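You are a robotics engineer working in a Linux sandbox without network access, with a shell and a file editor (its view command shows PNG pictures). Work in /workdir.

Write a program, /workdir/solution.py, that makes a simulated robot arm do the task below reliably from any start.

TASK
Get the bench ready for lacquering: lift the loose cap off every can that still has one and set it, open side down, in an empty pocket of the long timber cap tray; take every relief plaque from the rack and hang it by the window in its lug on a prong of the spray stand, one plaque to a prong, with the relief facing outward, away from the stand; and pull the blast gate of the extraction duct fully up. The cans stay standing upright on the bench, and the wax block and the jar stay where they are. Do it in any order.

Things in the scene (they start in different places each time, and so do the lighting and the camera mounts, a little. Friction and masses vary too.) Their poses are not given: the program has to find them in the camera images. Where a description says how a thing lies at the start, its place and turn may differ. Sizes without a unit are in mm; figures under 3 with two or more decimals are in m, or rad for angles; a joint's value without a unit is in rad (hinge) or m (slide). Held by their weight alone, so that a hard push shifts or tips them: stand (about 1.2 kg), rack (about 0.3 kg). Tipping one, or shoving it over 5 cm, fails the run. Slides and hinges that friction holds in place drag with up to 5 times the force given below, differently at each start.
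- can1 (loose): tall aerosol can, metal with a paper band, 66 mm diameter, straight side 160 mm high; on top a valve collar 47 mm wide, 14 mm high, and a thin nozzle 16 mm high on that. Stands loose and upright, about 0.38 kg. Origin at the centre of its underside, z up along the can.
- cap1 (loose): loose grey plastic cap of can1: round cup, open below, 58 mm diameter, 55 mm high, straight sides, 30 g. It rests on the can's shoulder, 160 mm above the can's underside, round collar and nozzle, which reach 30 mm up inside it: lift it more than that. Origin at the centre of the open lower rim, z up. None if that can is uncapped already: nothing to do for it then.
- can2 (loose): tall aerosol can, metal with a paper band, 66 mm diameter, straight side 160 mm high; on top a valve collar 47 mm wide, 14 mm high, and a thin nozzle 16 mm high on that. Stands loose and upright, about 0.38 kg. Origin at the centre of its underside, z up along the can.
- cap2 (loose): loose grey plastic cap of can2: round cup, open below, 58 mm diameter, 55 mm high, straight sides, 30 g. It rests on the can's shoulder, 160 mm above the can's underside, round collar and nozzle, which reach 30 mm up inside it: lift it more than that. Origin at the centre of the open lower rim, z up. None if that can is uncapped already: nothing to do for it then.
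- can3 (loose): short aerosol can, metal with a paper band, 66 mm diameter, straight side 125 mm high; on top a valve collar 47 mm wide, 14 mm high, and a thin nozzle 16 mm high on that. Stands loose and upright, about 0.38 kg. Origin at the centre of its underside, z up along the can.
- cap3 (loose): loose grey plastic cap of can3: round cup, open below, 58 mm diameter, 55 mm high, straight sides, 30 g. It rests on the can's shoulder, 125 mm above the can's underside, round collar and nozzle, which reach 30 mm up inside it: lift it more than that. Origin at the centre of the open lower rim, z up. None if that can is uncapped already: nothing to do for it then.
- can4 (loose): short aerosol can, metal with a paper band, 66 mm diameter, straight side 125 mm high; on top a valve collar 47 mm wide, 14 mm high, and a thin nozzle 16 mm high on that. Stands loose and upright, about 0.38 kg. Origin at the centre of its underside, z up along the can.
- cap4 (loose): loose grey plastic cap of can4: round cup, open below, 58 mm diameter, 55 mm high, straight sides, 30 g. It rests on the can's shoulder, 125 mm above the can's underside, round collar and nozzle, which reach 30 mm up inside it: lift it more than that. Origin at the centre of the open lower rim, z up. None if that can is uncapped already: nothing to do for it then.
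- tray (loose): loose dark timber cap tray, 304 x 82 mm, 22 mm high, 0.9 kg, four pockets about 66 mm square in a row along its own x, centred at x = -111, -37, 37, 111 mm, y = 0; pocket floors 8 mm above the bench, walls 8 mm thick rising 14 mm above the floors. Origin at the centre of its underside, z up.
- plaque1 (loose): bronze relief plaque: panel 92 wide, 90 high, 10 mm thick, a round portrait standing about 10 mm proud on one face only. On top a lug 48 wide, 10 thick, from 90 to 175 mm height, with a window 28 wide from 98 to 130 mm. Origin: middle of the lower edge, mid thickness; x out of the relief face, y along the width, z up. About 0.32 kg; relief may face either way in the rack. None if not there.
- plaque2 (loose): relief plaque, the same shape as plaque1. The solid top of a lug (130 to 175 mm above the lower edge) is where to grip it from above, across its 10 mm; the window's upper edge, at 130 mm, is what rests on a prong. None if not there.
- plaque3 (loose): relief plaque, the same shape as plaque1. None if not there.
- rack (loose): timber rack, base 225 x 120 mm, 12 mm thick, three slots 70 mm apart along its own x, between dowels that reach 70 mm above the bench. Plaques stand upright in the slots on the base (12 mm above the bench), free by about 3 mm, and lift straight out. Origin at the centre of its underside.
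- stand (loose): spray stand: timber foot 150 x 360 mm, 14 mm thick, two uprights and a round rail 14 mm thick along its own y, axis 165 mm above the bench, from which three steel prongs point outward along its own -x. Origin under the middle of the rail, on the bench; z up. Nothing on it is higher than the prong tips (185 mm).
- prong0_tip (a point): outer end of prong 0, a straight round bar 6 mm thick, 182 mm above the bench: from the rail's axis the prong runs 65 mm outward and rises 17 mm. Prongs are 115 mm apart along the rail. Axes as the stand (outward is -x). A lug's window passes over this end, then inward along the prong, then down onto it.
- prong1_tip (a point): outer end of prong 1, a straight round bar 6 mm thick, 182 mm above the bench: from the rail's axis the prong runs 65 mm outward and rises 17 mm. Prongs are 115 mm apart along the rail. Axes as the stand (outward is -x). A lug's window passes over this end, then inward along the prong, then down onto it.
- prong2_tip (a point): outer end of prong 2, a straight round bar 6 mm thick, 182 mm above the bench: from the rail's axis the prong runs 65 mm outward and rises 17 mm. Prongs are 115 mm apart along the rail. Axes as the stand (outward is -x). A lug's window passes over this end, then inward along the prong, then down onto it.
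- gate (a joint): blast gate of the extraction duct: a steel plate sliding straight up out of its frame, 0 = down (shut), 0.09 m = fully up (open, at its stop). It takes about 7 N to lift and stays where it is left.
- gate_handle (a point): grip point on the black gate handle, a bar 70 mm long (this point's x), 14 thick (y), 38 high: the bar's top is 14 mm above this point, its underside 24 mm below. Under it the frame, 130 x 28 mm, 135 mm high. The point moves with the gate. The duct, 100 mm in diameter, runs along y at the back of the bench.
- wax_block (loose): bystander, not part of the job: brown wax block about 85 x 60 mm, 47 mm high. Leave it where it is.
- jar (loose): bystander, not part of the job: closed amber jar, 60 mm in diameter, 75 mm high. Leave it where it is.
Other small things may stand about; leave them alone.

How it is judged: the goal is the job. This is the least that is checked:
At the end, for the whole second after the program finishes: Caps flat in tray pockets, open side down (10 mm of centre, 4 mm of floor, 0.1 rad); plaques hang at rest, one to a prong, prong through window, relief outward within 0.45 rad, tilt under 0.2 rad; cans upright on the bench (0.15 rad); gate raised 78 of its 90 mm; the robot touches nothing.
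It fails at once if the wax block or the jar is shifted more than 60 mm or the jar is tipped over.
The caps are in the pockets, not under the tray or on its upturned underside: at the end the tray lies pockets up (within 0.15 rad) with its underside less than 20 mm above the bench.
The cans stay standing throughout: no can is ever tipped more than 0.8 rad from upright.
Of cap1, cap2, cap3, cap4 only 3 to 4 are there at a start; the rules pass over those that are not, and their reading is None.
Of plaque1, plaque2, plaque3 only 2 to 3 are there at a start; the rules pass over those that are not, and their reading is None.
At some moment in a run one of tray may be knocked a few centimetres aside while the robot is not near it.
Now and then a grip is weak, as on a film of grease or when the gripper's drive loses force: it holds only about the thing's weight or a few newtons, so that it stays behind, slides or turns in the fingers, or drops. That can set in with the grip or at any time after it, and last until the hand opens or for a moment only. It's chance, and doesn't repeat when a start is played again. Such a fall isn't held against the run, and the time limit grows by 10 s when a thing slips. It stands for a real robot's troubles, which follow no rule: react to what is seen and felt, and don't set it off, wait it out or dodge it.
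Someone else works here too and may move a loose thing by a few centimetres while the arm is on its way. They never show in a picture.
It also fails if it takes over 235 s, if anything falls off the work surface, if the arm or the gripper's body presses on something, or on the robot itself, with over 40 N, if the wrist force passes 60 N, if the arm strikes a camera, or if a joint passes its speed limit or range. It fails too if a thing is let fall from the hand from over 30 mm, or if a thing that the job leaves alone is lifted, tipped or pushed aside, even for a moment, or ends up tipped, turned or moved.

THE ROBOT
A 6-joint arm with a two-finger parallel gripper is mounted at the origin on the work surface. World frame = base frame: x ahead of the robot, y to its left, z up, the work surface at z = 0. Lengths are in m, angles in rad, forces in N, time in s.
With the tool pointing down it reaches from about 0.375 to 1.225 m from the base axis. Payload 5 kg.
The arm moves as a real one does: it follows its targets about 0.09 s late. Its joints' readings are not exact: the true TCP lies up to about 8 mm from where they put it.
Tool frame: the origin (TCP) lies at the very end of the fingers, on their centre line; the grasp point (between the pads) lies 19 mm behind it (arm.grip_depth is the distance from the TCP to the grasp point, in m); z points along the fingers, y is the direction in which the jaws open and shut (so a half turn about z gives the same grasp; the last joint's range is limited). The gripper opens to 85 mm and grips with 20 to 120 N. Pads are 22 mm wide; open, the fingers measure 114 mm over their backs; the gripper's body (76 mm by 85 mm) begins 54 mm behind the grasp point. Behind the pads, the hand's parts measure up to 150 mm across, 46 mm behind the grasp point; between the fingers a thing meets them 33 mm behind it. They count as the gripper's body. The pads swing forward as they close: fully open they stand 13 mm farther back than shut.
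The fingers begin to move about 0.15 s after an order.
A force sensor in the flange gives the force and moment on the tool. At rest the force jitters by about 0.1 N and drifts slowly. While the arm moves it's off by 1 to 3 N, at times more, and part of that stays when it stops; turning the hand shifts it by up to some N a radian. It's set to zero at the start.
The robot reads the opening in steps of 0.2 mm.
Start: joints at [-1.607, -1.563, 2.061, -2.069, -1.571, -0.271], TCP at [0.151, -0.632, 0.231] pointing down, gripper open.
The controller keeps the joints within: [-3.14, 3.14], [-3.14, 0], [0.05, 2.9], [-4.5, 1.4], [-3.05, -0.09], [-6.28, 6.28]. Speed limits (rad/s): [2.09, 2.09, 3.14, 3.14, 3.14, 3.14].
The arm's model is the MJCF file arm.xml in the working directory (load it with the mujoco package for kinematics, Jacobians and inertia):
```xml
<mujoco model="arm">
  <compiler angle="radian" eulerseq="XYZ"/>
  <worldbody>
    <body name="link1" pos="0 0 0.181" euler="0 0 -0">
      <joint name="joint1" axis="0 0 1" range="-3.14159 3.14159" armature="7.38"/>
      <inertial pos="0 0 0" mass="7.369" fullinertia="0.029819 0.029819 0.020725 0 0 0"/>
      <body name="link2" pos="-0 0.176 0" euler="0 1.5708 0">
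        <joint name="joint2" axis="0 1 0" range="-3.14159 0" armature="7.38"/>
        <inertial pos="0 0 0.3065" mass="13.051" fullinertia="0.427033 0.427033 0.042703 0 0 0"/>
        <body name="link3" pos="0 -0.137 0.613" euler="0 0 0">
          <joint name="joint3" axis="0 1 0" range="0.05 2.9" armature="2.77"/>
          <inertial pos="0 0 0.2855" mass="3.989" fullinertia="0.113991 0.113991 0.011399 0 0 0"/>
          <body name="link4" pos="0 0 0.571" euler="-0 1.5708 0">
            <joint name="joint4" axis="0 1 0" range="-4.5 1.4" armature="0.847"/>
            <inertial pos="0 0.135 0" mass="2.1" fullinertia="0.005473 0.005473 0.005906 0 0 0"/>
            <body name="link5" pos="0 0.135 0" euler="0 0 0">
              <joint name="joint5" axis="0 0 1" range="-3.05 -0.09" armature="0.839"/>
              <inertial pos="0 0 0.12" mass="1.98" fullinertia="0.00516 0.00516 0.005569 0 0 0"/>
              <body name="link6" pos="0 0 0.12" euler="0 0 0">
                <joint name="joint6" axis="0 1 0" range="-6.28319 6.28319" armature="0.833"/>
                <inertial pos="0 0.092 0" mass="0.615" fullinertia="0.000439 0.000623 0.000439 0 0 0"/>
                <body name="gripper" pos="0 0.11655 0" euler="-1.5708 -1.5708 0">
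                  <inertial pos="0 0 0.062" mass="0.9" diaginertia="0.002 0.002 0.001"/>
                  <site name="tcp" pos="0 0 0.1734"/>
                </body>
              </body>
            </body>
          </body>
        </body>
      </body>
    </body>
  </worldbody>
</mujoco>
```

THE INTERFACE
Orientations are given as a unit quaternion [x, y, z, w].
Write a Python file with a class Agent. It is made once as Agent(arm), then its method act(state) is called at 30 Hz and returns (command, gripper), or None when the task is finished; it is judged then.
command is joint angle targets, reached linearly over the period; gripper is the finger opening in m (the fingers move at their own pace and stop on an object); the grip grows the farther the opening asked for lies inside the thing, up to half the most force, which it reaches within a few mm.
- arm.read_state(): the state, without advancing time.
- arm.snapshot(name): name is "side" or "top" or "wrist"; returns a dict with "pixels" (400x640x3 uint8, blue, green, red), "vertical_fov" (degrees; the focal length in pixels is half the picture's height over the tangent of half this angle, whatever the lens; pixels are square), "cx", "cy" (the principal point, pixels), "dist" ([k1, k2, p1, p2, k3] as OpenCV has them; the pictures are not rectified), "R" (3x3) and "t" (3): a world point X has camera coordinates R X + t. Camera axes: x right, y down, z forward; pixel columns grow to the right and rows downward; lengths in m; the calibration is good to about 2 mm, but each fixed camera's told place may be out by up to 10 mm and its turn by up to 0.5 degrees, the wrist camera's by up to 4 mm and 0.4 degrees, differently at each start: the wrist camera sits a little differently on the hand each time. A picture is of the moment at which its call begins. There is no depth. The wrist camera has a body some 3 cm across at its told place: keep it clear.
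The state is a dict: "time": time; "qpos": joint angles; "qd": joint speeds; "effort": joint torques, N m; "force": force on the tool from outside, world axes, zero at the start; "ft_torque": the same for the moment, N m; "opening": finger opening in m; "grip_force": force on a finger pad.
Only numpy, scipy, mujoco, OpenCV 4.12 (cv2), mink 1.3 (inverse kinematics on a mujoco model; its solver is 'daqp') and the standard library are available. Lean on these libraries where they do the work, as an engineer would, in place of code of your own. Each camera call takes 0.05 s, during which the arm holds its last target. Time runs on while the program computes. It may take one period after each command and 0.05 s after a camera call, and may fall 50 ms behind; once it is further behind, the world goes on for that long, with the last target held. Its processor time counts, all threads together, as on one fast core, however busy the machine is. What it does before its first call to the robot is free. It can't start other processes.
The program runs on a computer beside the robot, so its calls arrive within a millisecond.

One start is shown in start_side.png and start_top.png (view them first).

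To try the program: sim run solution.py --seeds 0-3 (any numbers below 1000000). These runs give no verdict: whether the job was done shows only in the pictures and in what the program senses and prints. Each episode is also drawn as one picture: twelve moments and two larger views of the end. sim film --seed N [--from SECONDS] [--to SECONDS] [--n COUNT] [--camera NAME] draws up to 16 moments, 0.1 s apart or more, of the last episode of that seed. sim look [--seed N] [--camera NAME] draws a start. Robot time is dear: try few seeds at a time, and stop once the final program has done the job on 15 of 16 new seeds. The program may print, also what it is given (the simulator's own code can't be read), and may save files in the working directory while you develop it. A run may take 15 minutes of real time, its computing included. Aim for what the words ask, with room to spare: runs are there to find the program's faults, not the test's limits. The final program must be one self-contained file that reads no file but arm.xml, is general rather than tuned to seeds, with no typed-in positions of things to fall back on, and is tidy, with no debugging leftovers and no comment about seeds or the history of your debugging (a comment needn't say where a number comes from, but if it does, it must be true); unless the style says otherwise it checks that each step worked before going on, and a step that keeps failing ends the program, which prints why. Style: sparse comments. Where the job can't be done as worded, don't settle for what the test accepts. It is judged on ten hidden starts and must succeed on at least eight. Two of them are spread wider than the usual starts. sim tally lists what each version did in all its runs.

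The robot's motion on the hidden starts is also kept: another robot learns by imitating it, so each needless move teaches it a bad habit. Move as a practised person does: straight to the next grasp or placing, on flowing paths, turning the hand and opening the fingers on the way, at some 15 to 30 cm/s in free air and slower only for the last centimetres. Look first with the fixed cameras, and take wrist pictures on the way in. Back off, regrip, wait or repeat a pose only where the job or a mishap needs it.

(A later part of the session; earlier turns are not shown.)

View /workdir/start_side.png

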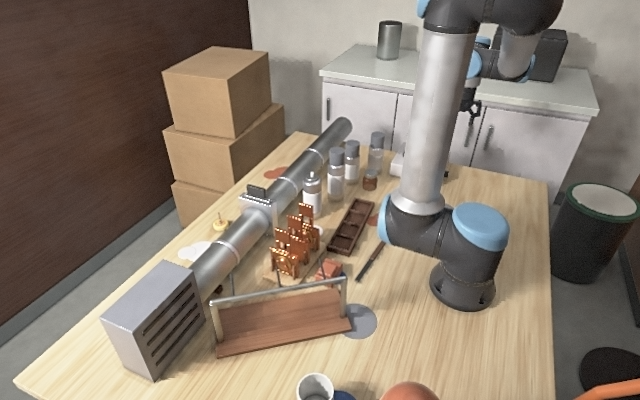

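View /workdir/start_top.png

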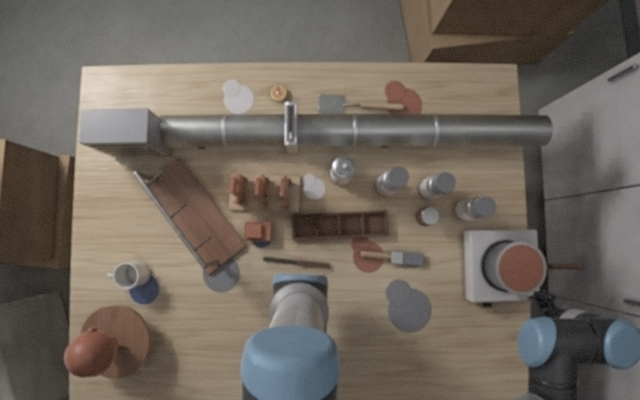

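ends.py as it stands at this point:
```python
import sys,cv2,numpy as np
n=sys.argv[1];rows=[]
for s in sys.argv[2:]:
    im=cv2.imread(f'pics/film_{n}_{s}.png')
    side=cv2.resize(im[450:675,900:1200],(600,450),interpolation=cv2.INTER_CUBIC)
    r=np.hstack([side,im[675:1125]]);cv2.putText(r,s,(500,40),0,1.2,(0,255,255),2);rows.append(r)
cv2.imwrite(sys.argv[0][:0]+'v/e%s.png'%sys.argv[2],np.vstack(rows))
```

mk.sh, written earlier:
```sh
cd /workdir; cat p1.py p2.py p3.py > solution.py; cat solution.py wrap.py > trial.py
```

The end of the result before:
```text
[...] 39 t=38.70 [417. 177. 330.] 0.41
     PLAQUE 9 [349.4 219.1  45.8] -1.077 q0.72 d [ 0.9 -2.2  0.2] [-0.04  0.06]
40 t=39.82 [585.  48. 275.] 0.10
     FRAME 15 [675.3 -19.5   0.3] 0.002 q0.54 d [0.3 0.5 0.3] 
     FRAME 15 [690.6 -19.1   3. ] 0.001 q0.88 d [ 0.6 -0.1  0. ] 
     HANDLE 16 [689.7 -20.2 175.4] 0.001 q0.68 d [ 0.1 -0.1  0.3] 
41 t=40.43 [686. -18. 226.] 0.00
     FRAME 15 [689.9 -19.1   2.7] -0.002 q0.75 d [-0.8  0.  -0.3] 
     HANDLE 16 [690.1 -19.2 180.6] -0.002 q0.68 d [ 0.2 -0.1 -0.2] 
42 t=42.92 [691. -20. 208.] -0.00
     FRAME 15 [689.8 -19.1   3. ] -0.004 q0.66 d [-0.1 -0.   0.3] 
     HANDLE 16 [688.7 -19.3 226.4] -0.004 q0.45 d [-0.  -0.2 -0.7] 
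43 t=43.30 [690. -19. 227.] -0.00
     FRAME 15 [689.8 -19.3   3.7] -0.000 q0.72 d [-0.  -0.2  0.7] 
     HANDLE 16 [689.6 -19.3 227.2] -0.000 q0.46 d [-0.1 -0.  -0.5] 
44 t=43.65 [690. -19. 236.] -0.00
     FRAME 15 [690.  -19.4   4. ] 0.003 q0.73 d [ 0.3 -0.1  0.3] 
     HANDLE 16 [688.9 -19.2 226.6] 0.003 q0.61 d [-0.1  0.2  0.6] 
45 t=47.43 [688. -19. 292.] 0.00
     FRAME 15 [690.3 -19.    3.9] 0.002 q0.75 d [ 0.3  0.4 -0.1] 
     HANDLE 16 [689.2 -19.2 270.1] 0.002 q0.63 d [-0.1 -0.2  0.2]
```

```bash
cd /workdir && sh mk.sh && awk 'length>120{print FNR}' solution.py; grep -n "print\|open(\|seed" solution.py; grep -n "#" solution.py; md5sum solution.py; sim run solution.py --seeds 26-33
```

```text
852:            print(f'Stopped: {failure}')
873:                print(f'Trying to {what}: {mishap}')
878:        print('Done')
25:STEP = 0.002  # spacing of the points along a model's edges
34:HUNG = 0.042  # height of a hanging plaque's lower edge
36:HANDLE_SHUT, HANDLE_OPEN = 0.174, 0.264  # height of the handle's top
41:CAP_DEPTH, LUG_DEPTH, HANDLE_DEPTH = 0.036, 0.030, 0.030  # fingertips below the top of the thing
43:LIGHT_GRIP, FIRM_GRIP = 20.0, 55.0  # a light grip lets a jammed cap slide
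45:# How far a fit may stray in x, y, z and in turning about them.
50:SURE, ENOUGH = 0.6, 0.45  # qualities of fit
65:# ---------------------------------------------------------------- geometry
81:PADS = frame((0, 0, -0.019))  # the grasp point in the tool frame
175:# A can's origin is at its shoulder, like its cap's; a short can's model sinks into the bench.
213:        self.loose = False  # moves with its group, but with too much play to lend it an outline
224:# ------------------------------------------------------------------ vision
675:# ------------------------------------------------------------------ motion
810:# --------------------------------------------------------------------- job
816:    lift: float  # how far to rise before moving sideways
818:    seat: np.ndarray = None  # where the thing was
829:        self.load = self.held = None  # the thing in the hand, and its pose in the tool frame
831:        self.wary = False  # in free air, where any push is a collision
832:        self.free_force = None  # while set, the hand gives way sideways
833:        self.rise = 0.0  # height to reach before moving sideways
834:        self.level = 0.0  # where the arm's readings put the bench
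916:    # -- gripping and feeling
1042:    # -- finding the way
1163:    # -- looking
1277:    # -- caps
1507:    # -- plaques
1677:    # -- gate
ee34dfc3bcfff54e150c0ddc63eb5506  solution.py
seed 26: ran (52.55 s, 2.3 s of it while the program computed)
  peaks (forces smoothed over 0.04 s; joint_speed as a share of its limit): {'wrist_N': 13.46, 'joint_speed': 0.52}; upsets: ['tray knocked at 16.7 s']
  printed:
    Done
seed 27: ran (66.02 s, 2.5 s of it while the program computed)
  peaks (forces smoothed over 0.04 s; joint_speed as a share of its limit): {'wrist_N': 21.15, 'joint_speed': 0.63}; upsets: ['tray was moved 32 mm at 6.6 s']
  printed:
    Trying to hang a plaque: the grip went weak
    Done
seed 28: ran (52.44 s, 1.79 s of it while the program computed)
  peaks (forces smoothed over 0.04 s; joint_speed as a share of its limit): {'wrist_N': 24.59, 'joint_speed': 0.72}; upsets: ['tray knocked at 39.8 s']
  printed:
    Done
seed 29: ran (52.9 s, 2.32 s of it while the program computed)
  peaks (forces smoothed over 0.04 s; joint_speed as a share of its limit): {'wrist_N': 22.22, 'joint_speed': 0.56}; upsets: ['tray knocked at 43.5 s']
  printed:
    Done
seed 30: ran (69.69 s, 2.83 s of it while the program computed)
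  peaks (forces smoothed over 0.04 s; joint_speed as a share of its limit): {'wrist_N': 20.08, 'joint_speed': 0.55}
  printed:
    Trying to take a plaque: the last plaque faces the stand
    Done
seed 31: ran (52.28 s, 2.05 s of it while the program computed)
  peaks (forces smoothed over 0.04 s; joint_speed as a share of its limit): {'wrist_N': 21.38, 'joint_speed': 0.62}; upsets: ['tray was moved 18 mm at 7.5 s', 'tray knocked at 31.6 s']
  printed:
    Done
seed 32: ran (56.37 s, 1.85 s of it while the program computed)
  peaks (forces smoothed over 0.04 s; joint_speed as a share of its limit): {'wrist_N': 30.98, 'joint_speed': 0.6}; upsets: ['tray knocked at 23.5 s']
  printed:
    Done
seed 33: ran (52.98 s, 2.13 s of it while the program computed)
  peaks (forces smoothed over 0.04 s; joint_speed as a share of its limit): {'wrist_N': 19.95, 'joint_speed': 0.68}; upsets: ['tray was moved 18 mm at 7.6 s', 'tray knocked at 10.9 s']
  printed:
    Done
seed 26 drawn, picture: /workdir/pics/film_101_26.png
seed 27 drawn, picture: /workdir/pics/film_101_27.png
seed 28 drawn, picture: /workdir/pics/film_101_28.png
seed 29 drawn, picture: /workdir/pics/film_101_29.png
seed 30 drawn, picture: /workdir/pics/film_101_30.png
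seed 31 drawn, picture: /workdir/pics/film_101_31.png
seed 32 drawn, picture: /workdir/pics/film_101_32.png
seed 33 drawn, picture: /workdir/pics/film_101_33.png
8 run
```

```bash
cd /workdir && python ends.py 101 26 27 28 29; python ends.py 101 30 31 32 33; sim tally | tail -3
```

View /workdir/v/e26.png

View /workdir/v/e30.png

View /workdir/pics/film_101_30.png

```text
version 14, trial.py: 8 runs, on seeds 18-25; peak wrist force 27 N, highest fall 0 mm, largest shift of a thing to be left alone 41 mm
version 15, trial2.py: 1 runs, on seeds 25; peak wrist force 20 N, highest fall 0 mm, largest shift of a thing to be left alone 0 mm
version 16, solution.py as it stands: 8 runs, on seeds 26-33; peak wrist force 31 N, highest fall 0 mm, largest shift of a thing to be left alone 0 mm
```

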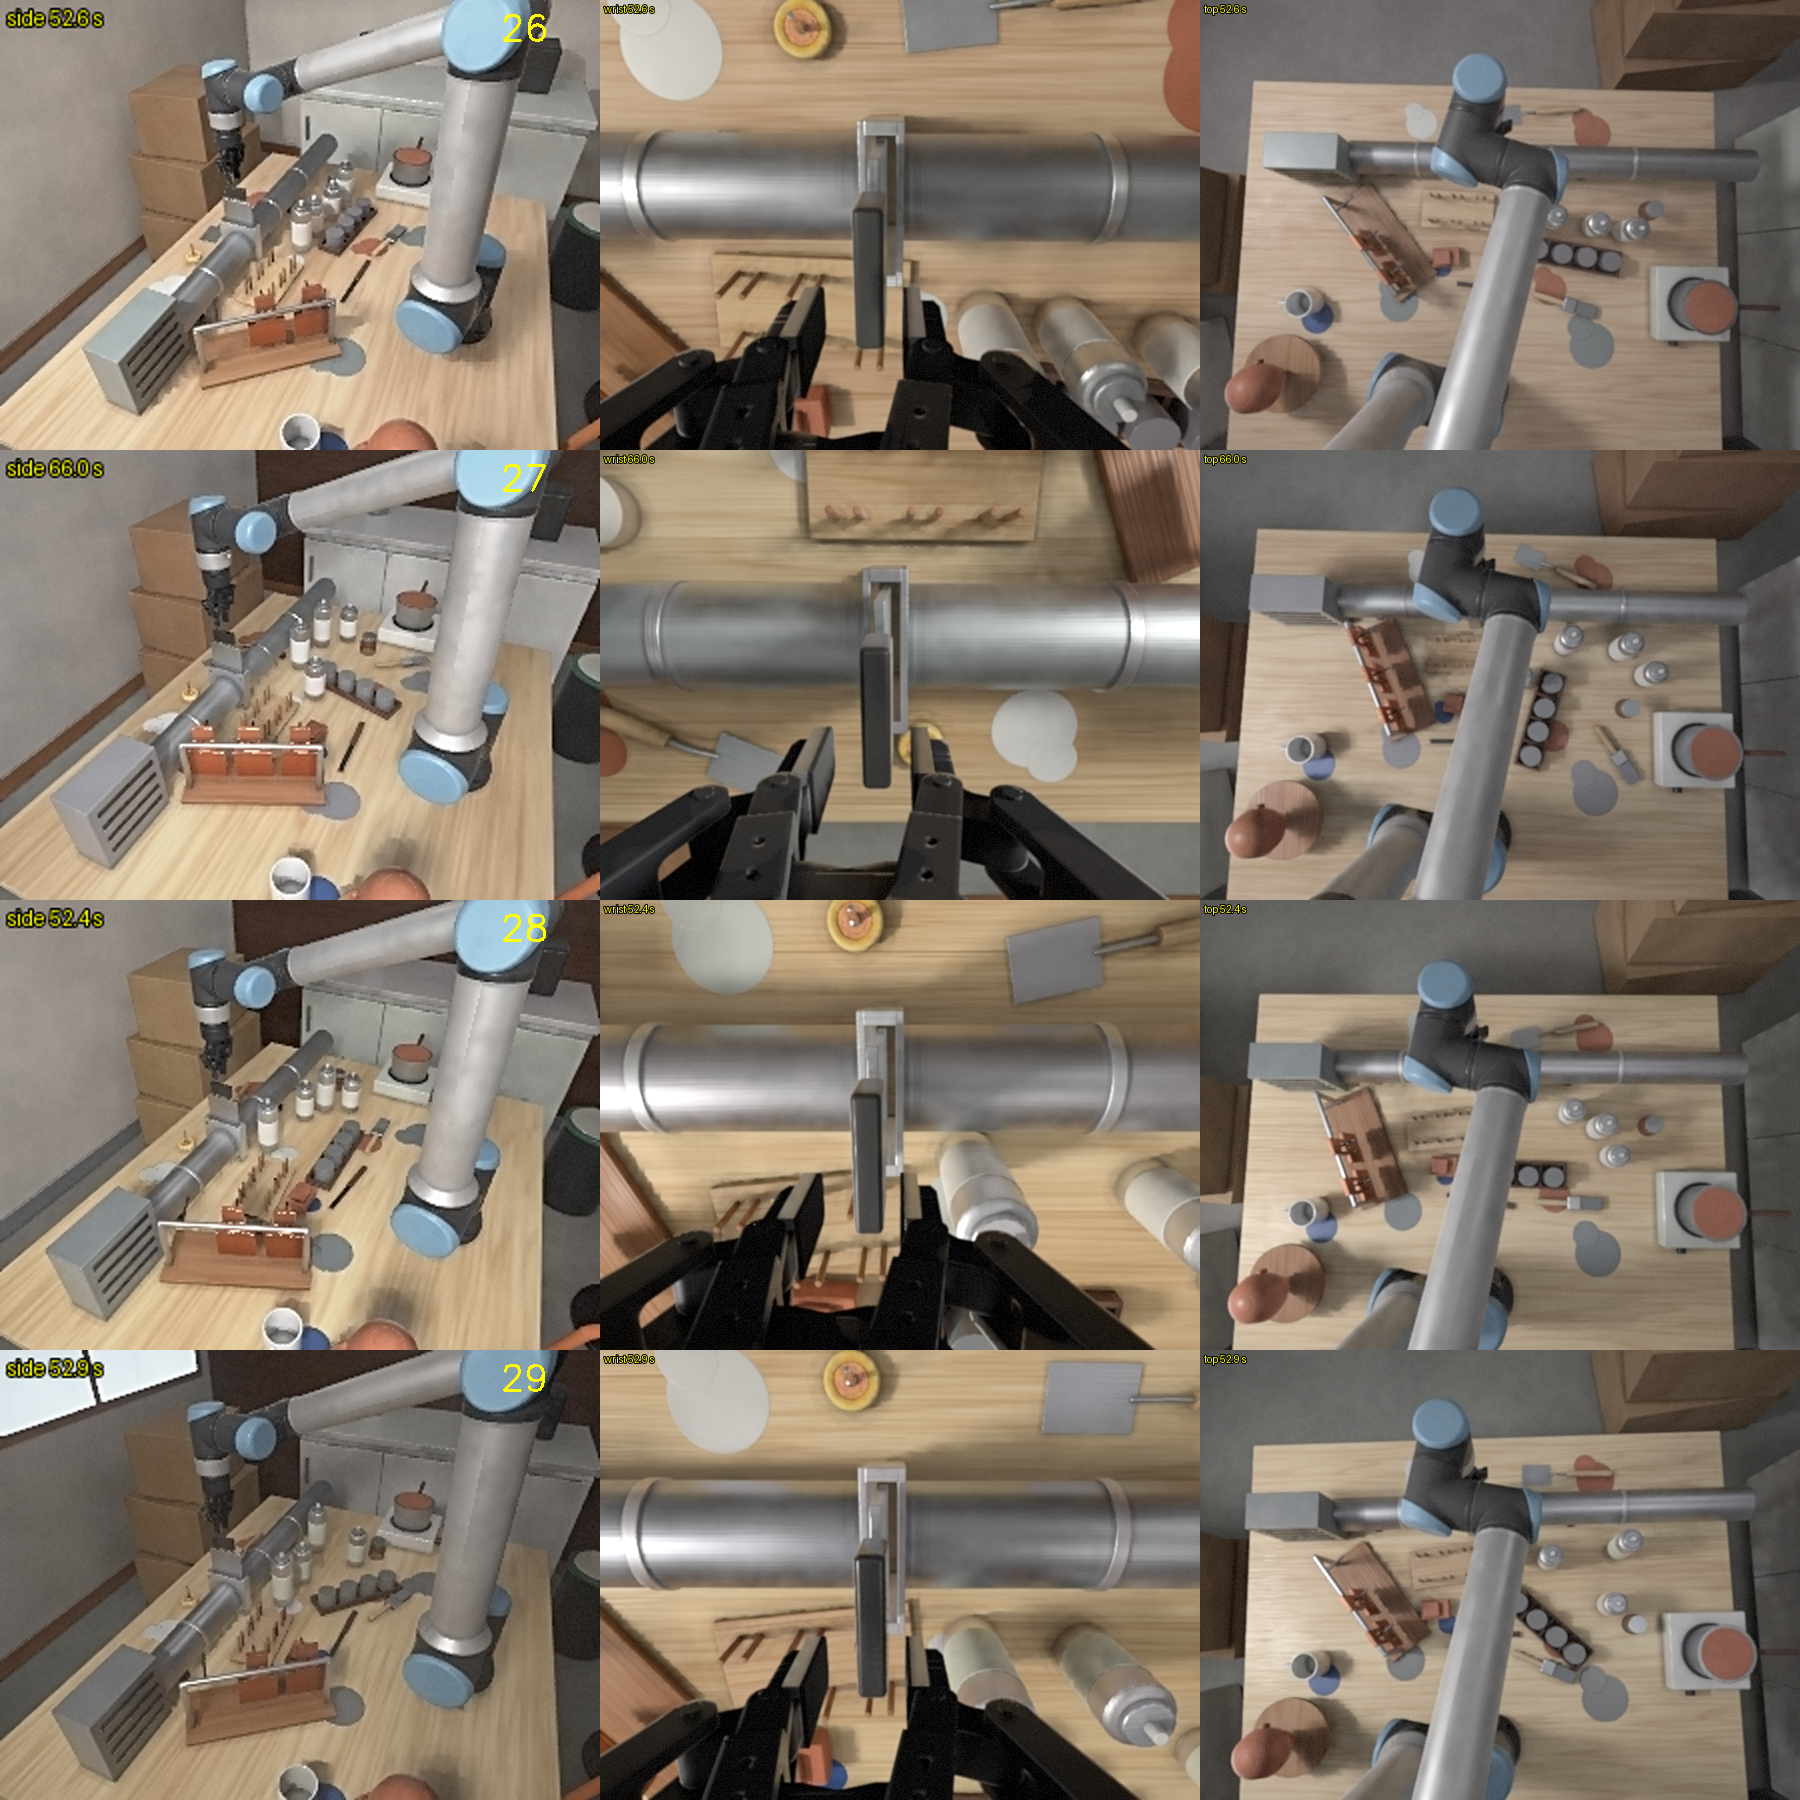

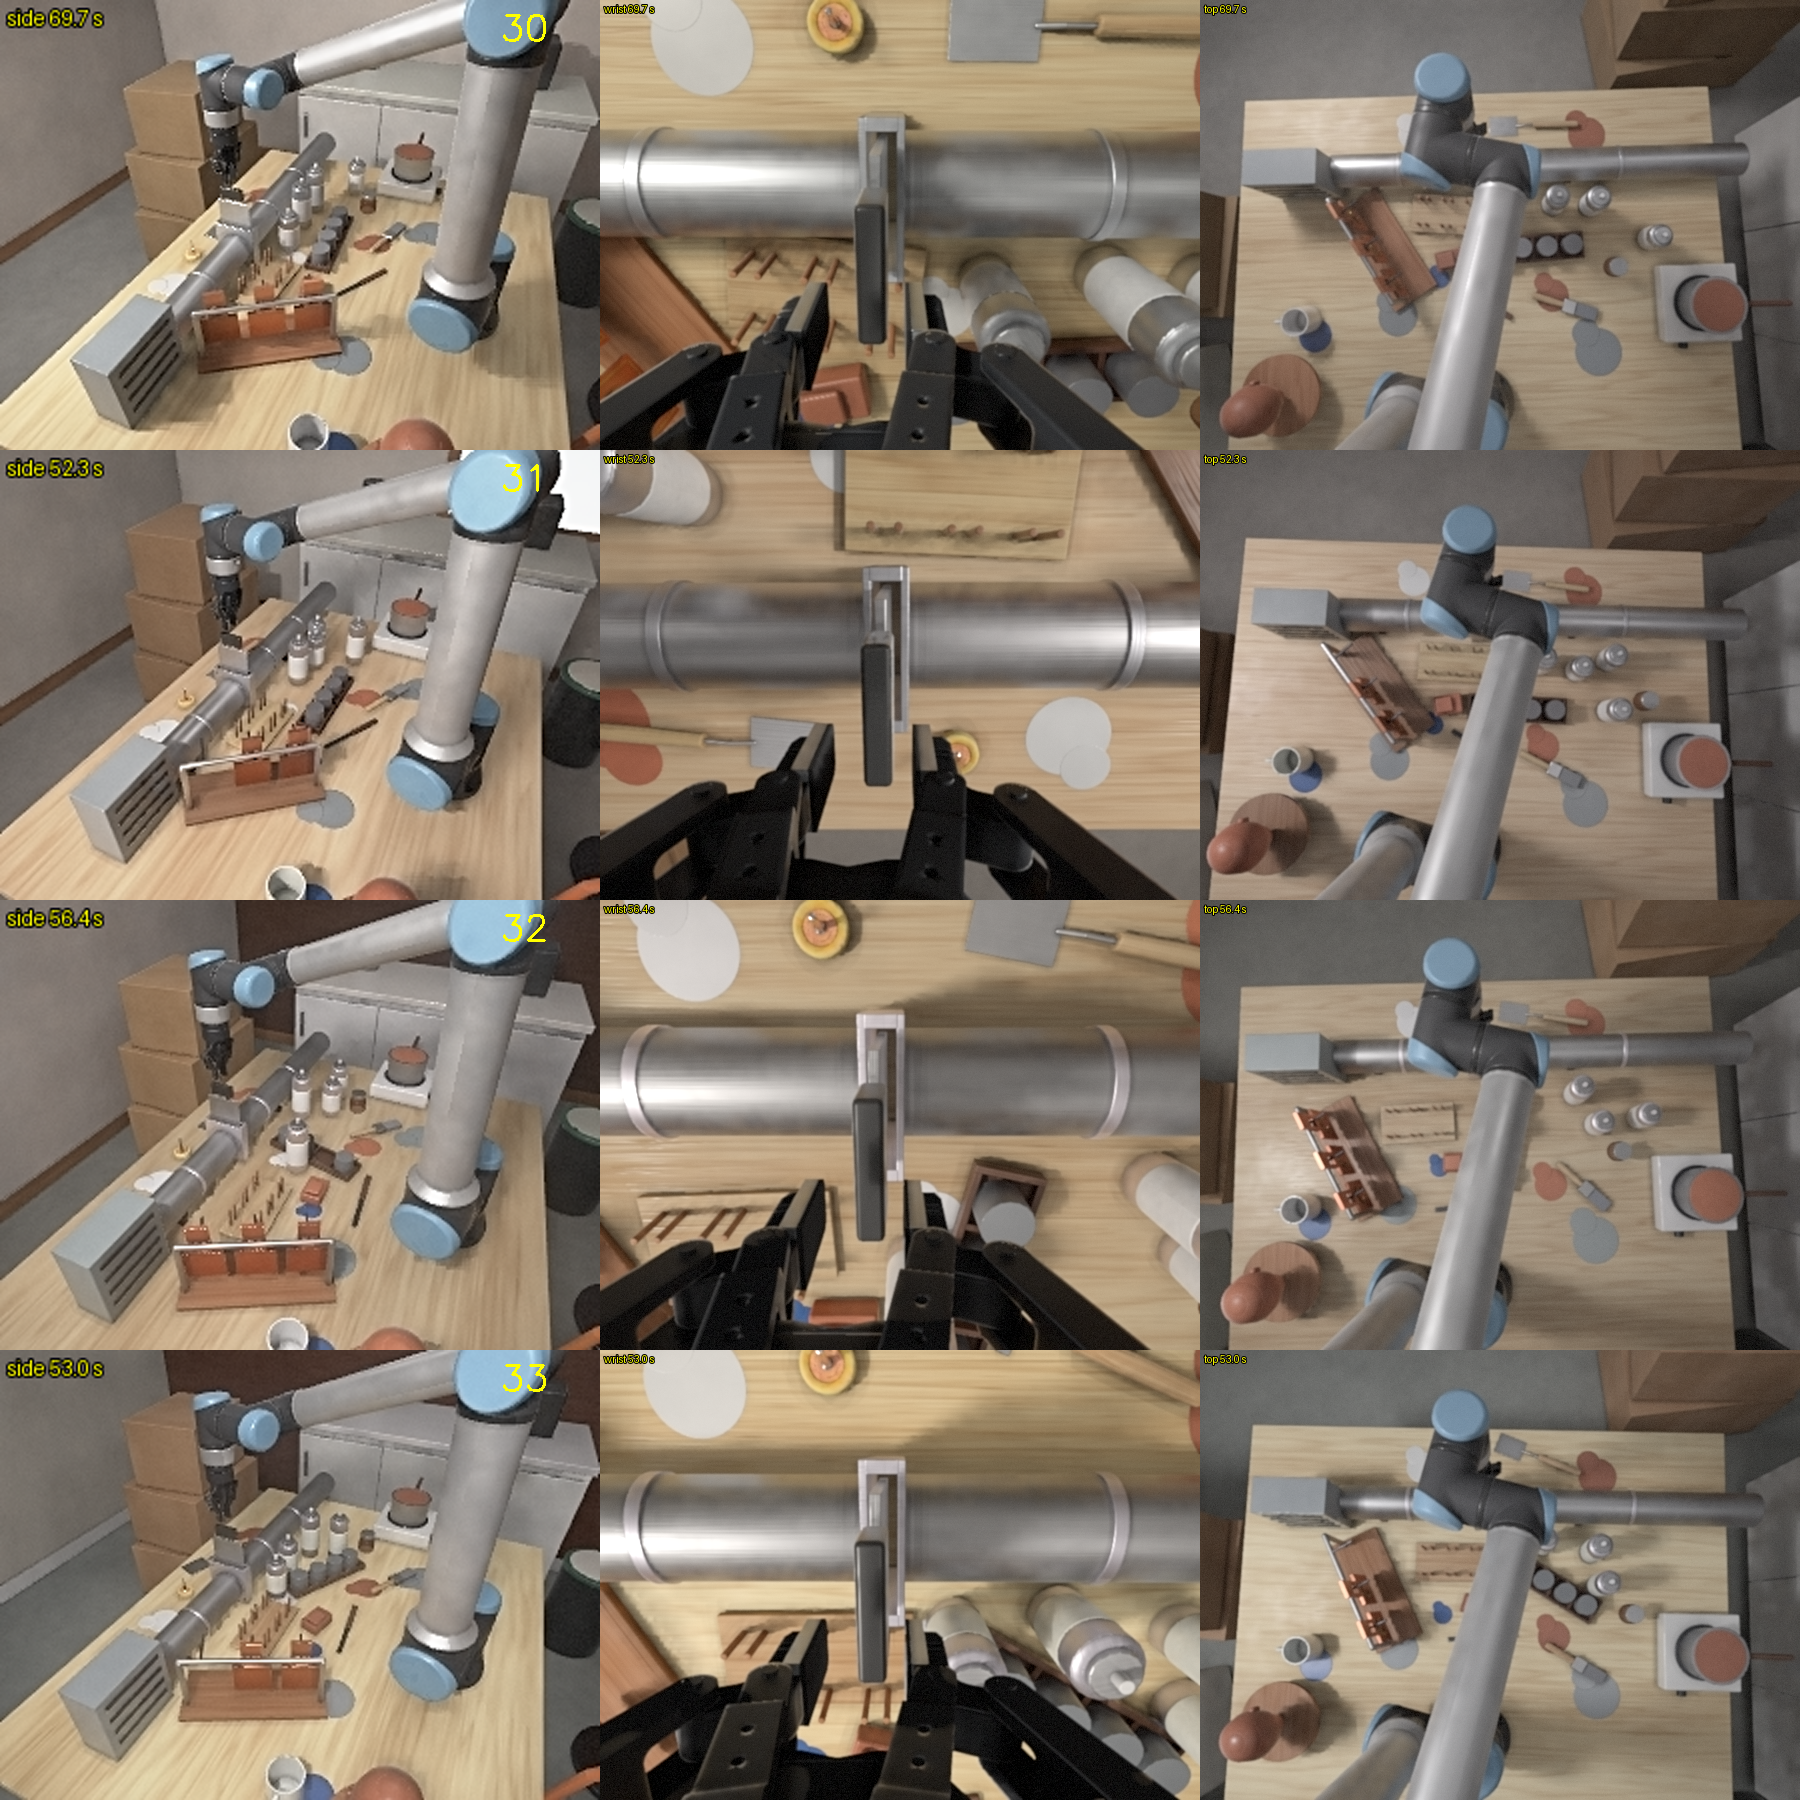

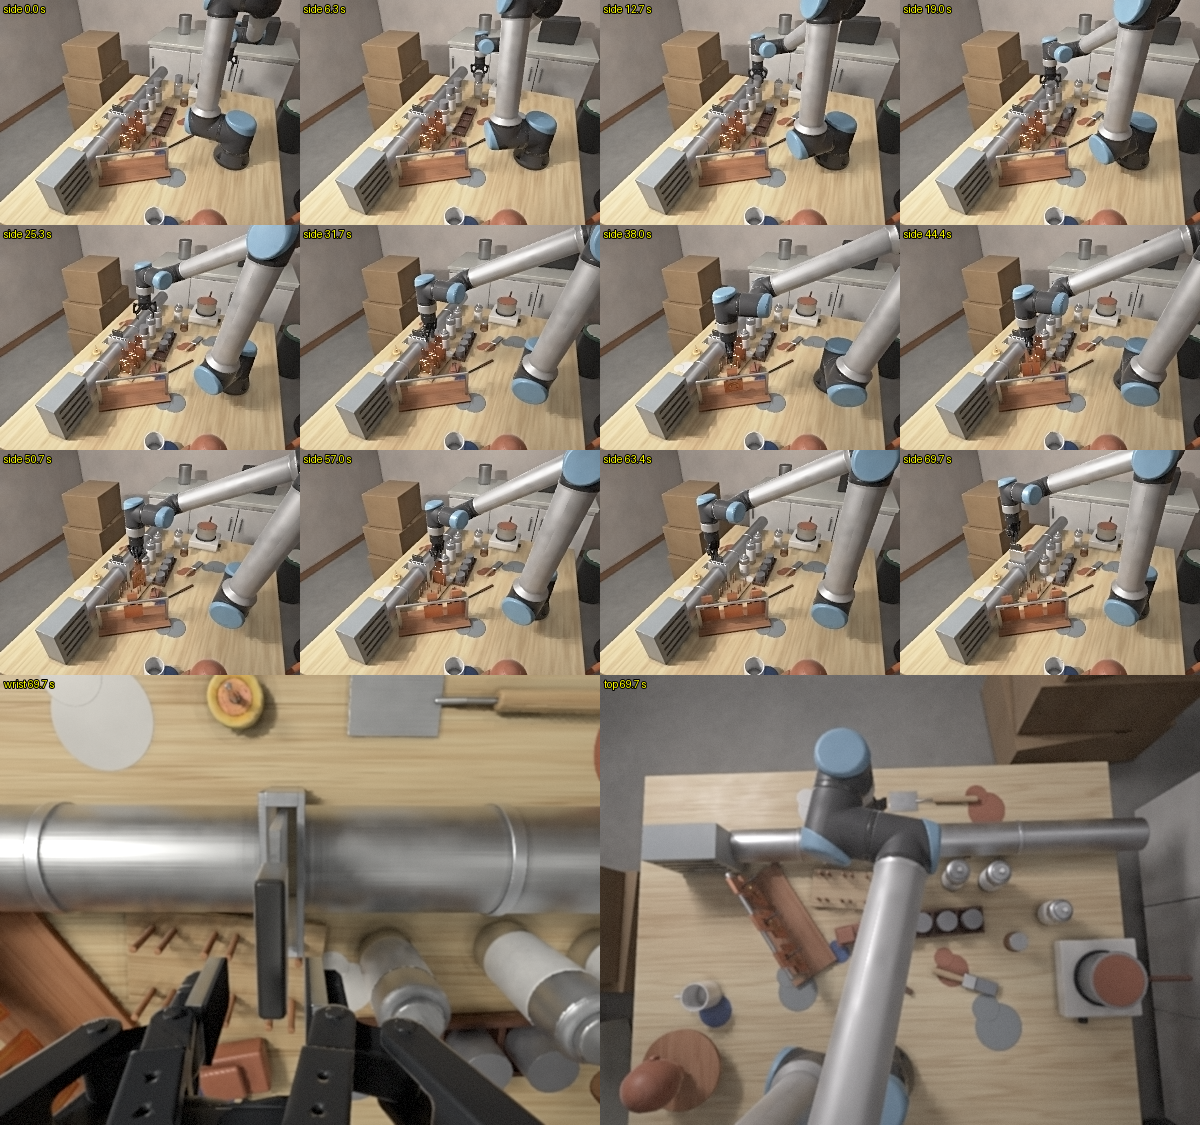

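```bash
cd /workdir && sim film --seed 30 --from 31.2 --to 33.6 --n 9 --camera wrist; sim film --seed 32 --from 26 --to 44 --n 4 --camera top
```

```text
picture: /workdir/pics/part_24_30.png
picture: /workdir/pics/part_25_32.png
```

View /workdir/pics/part_24_30.png

View /workdir/pics/part_25_32.png

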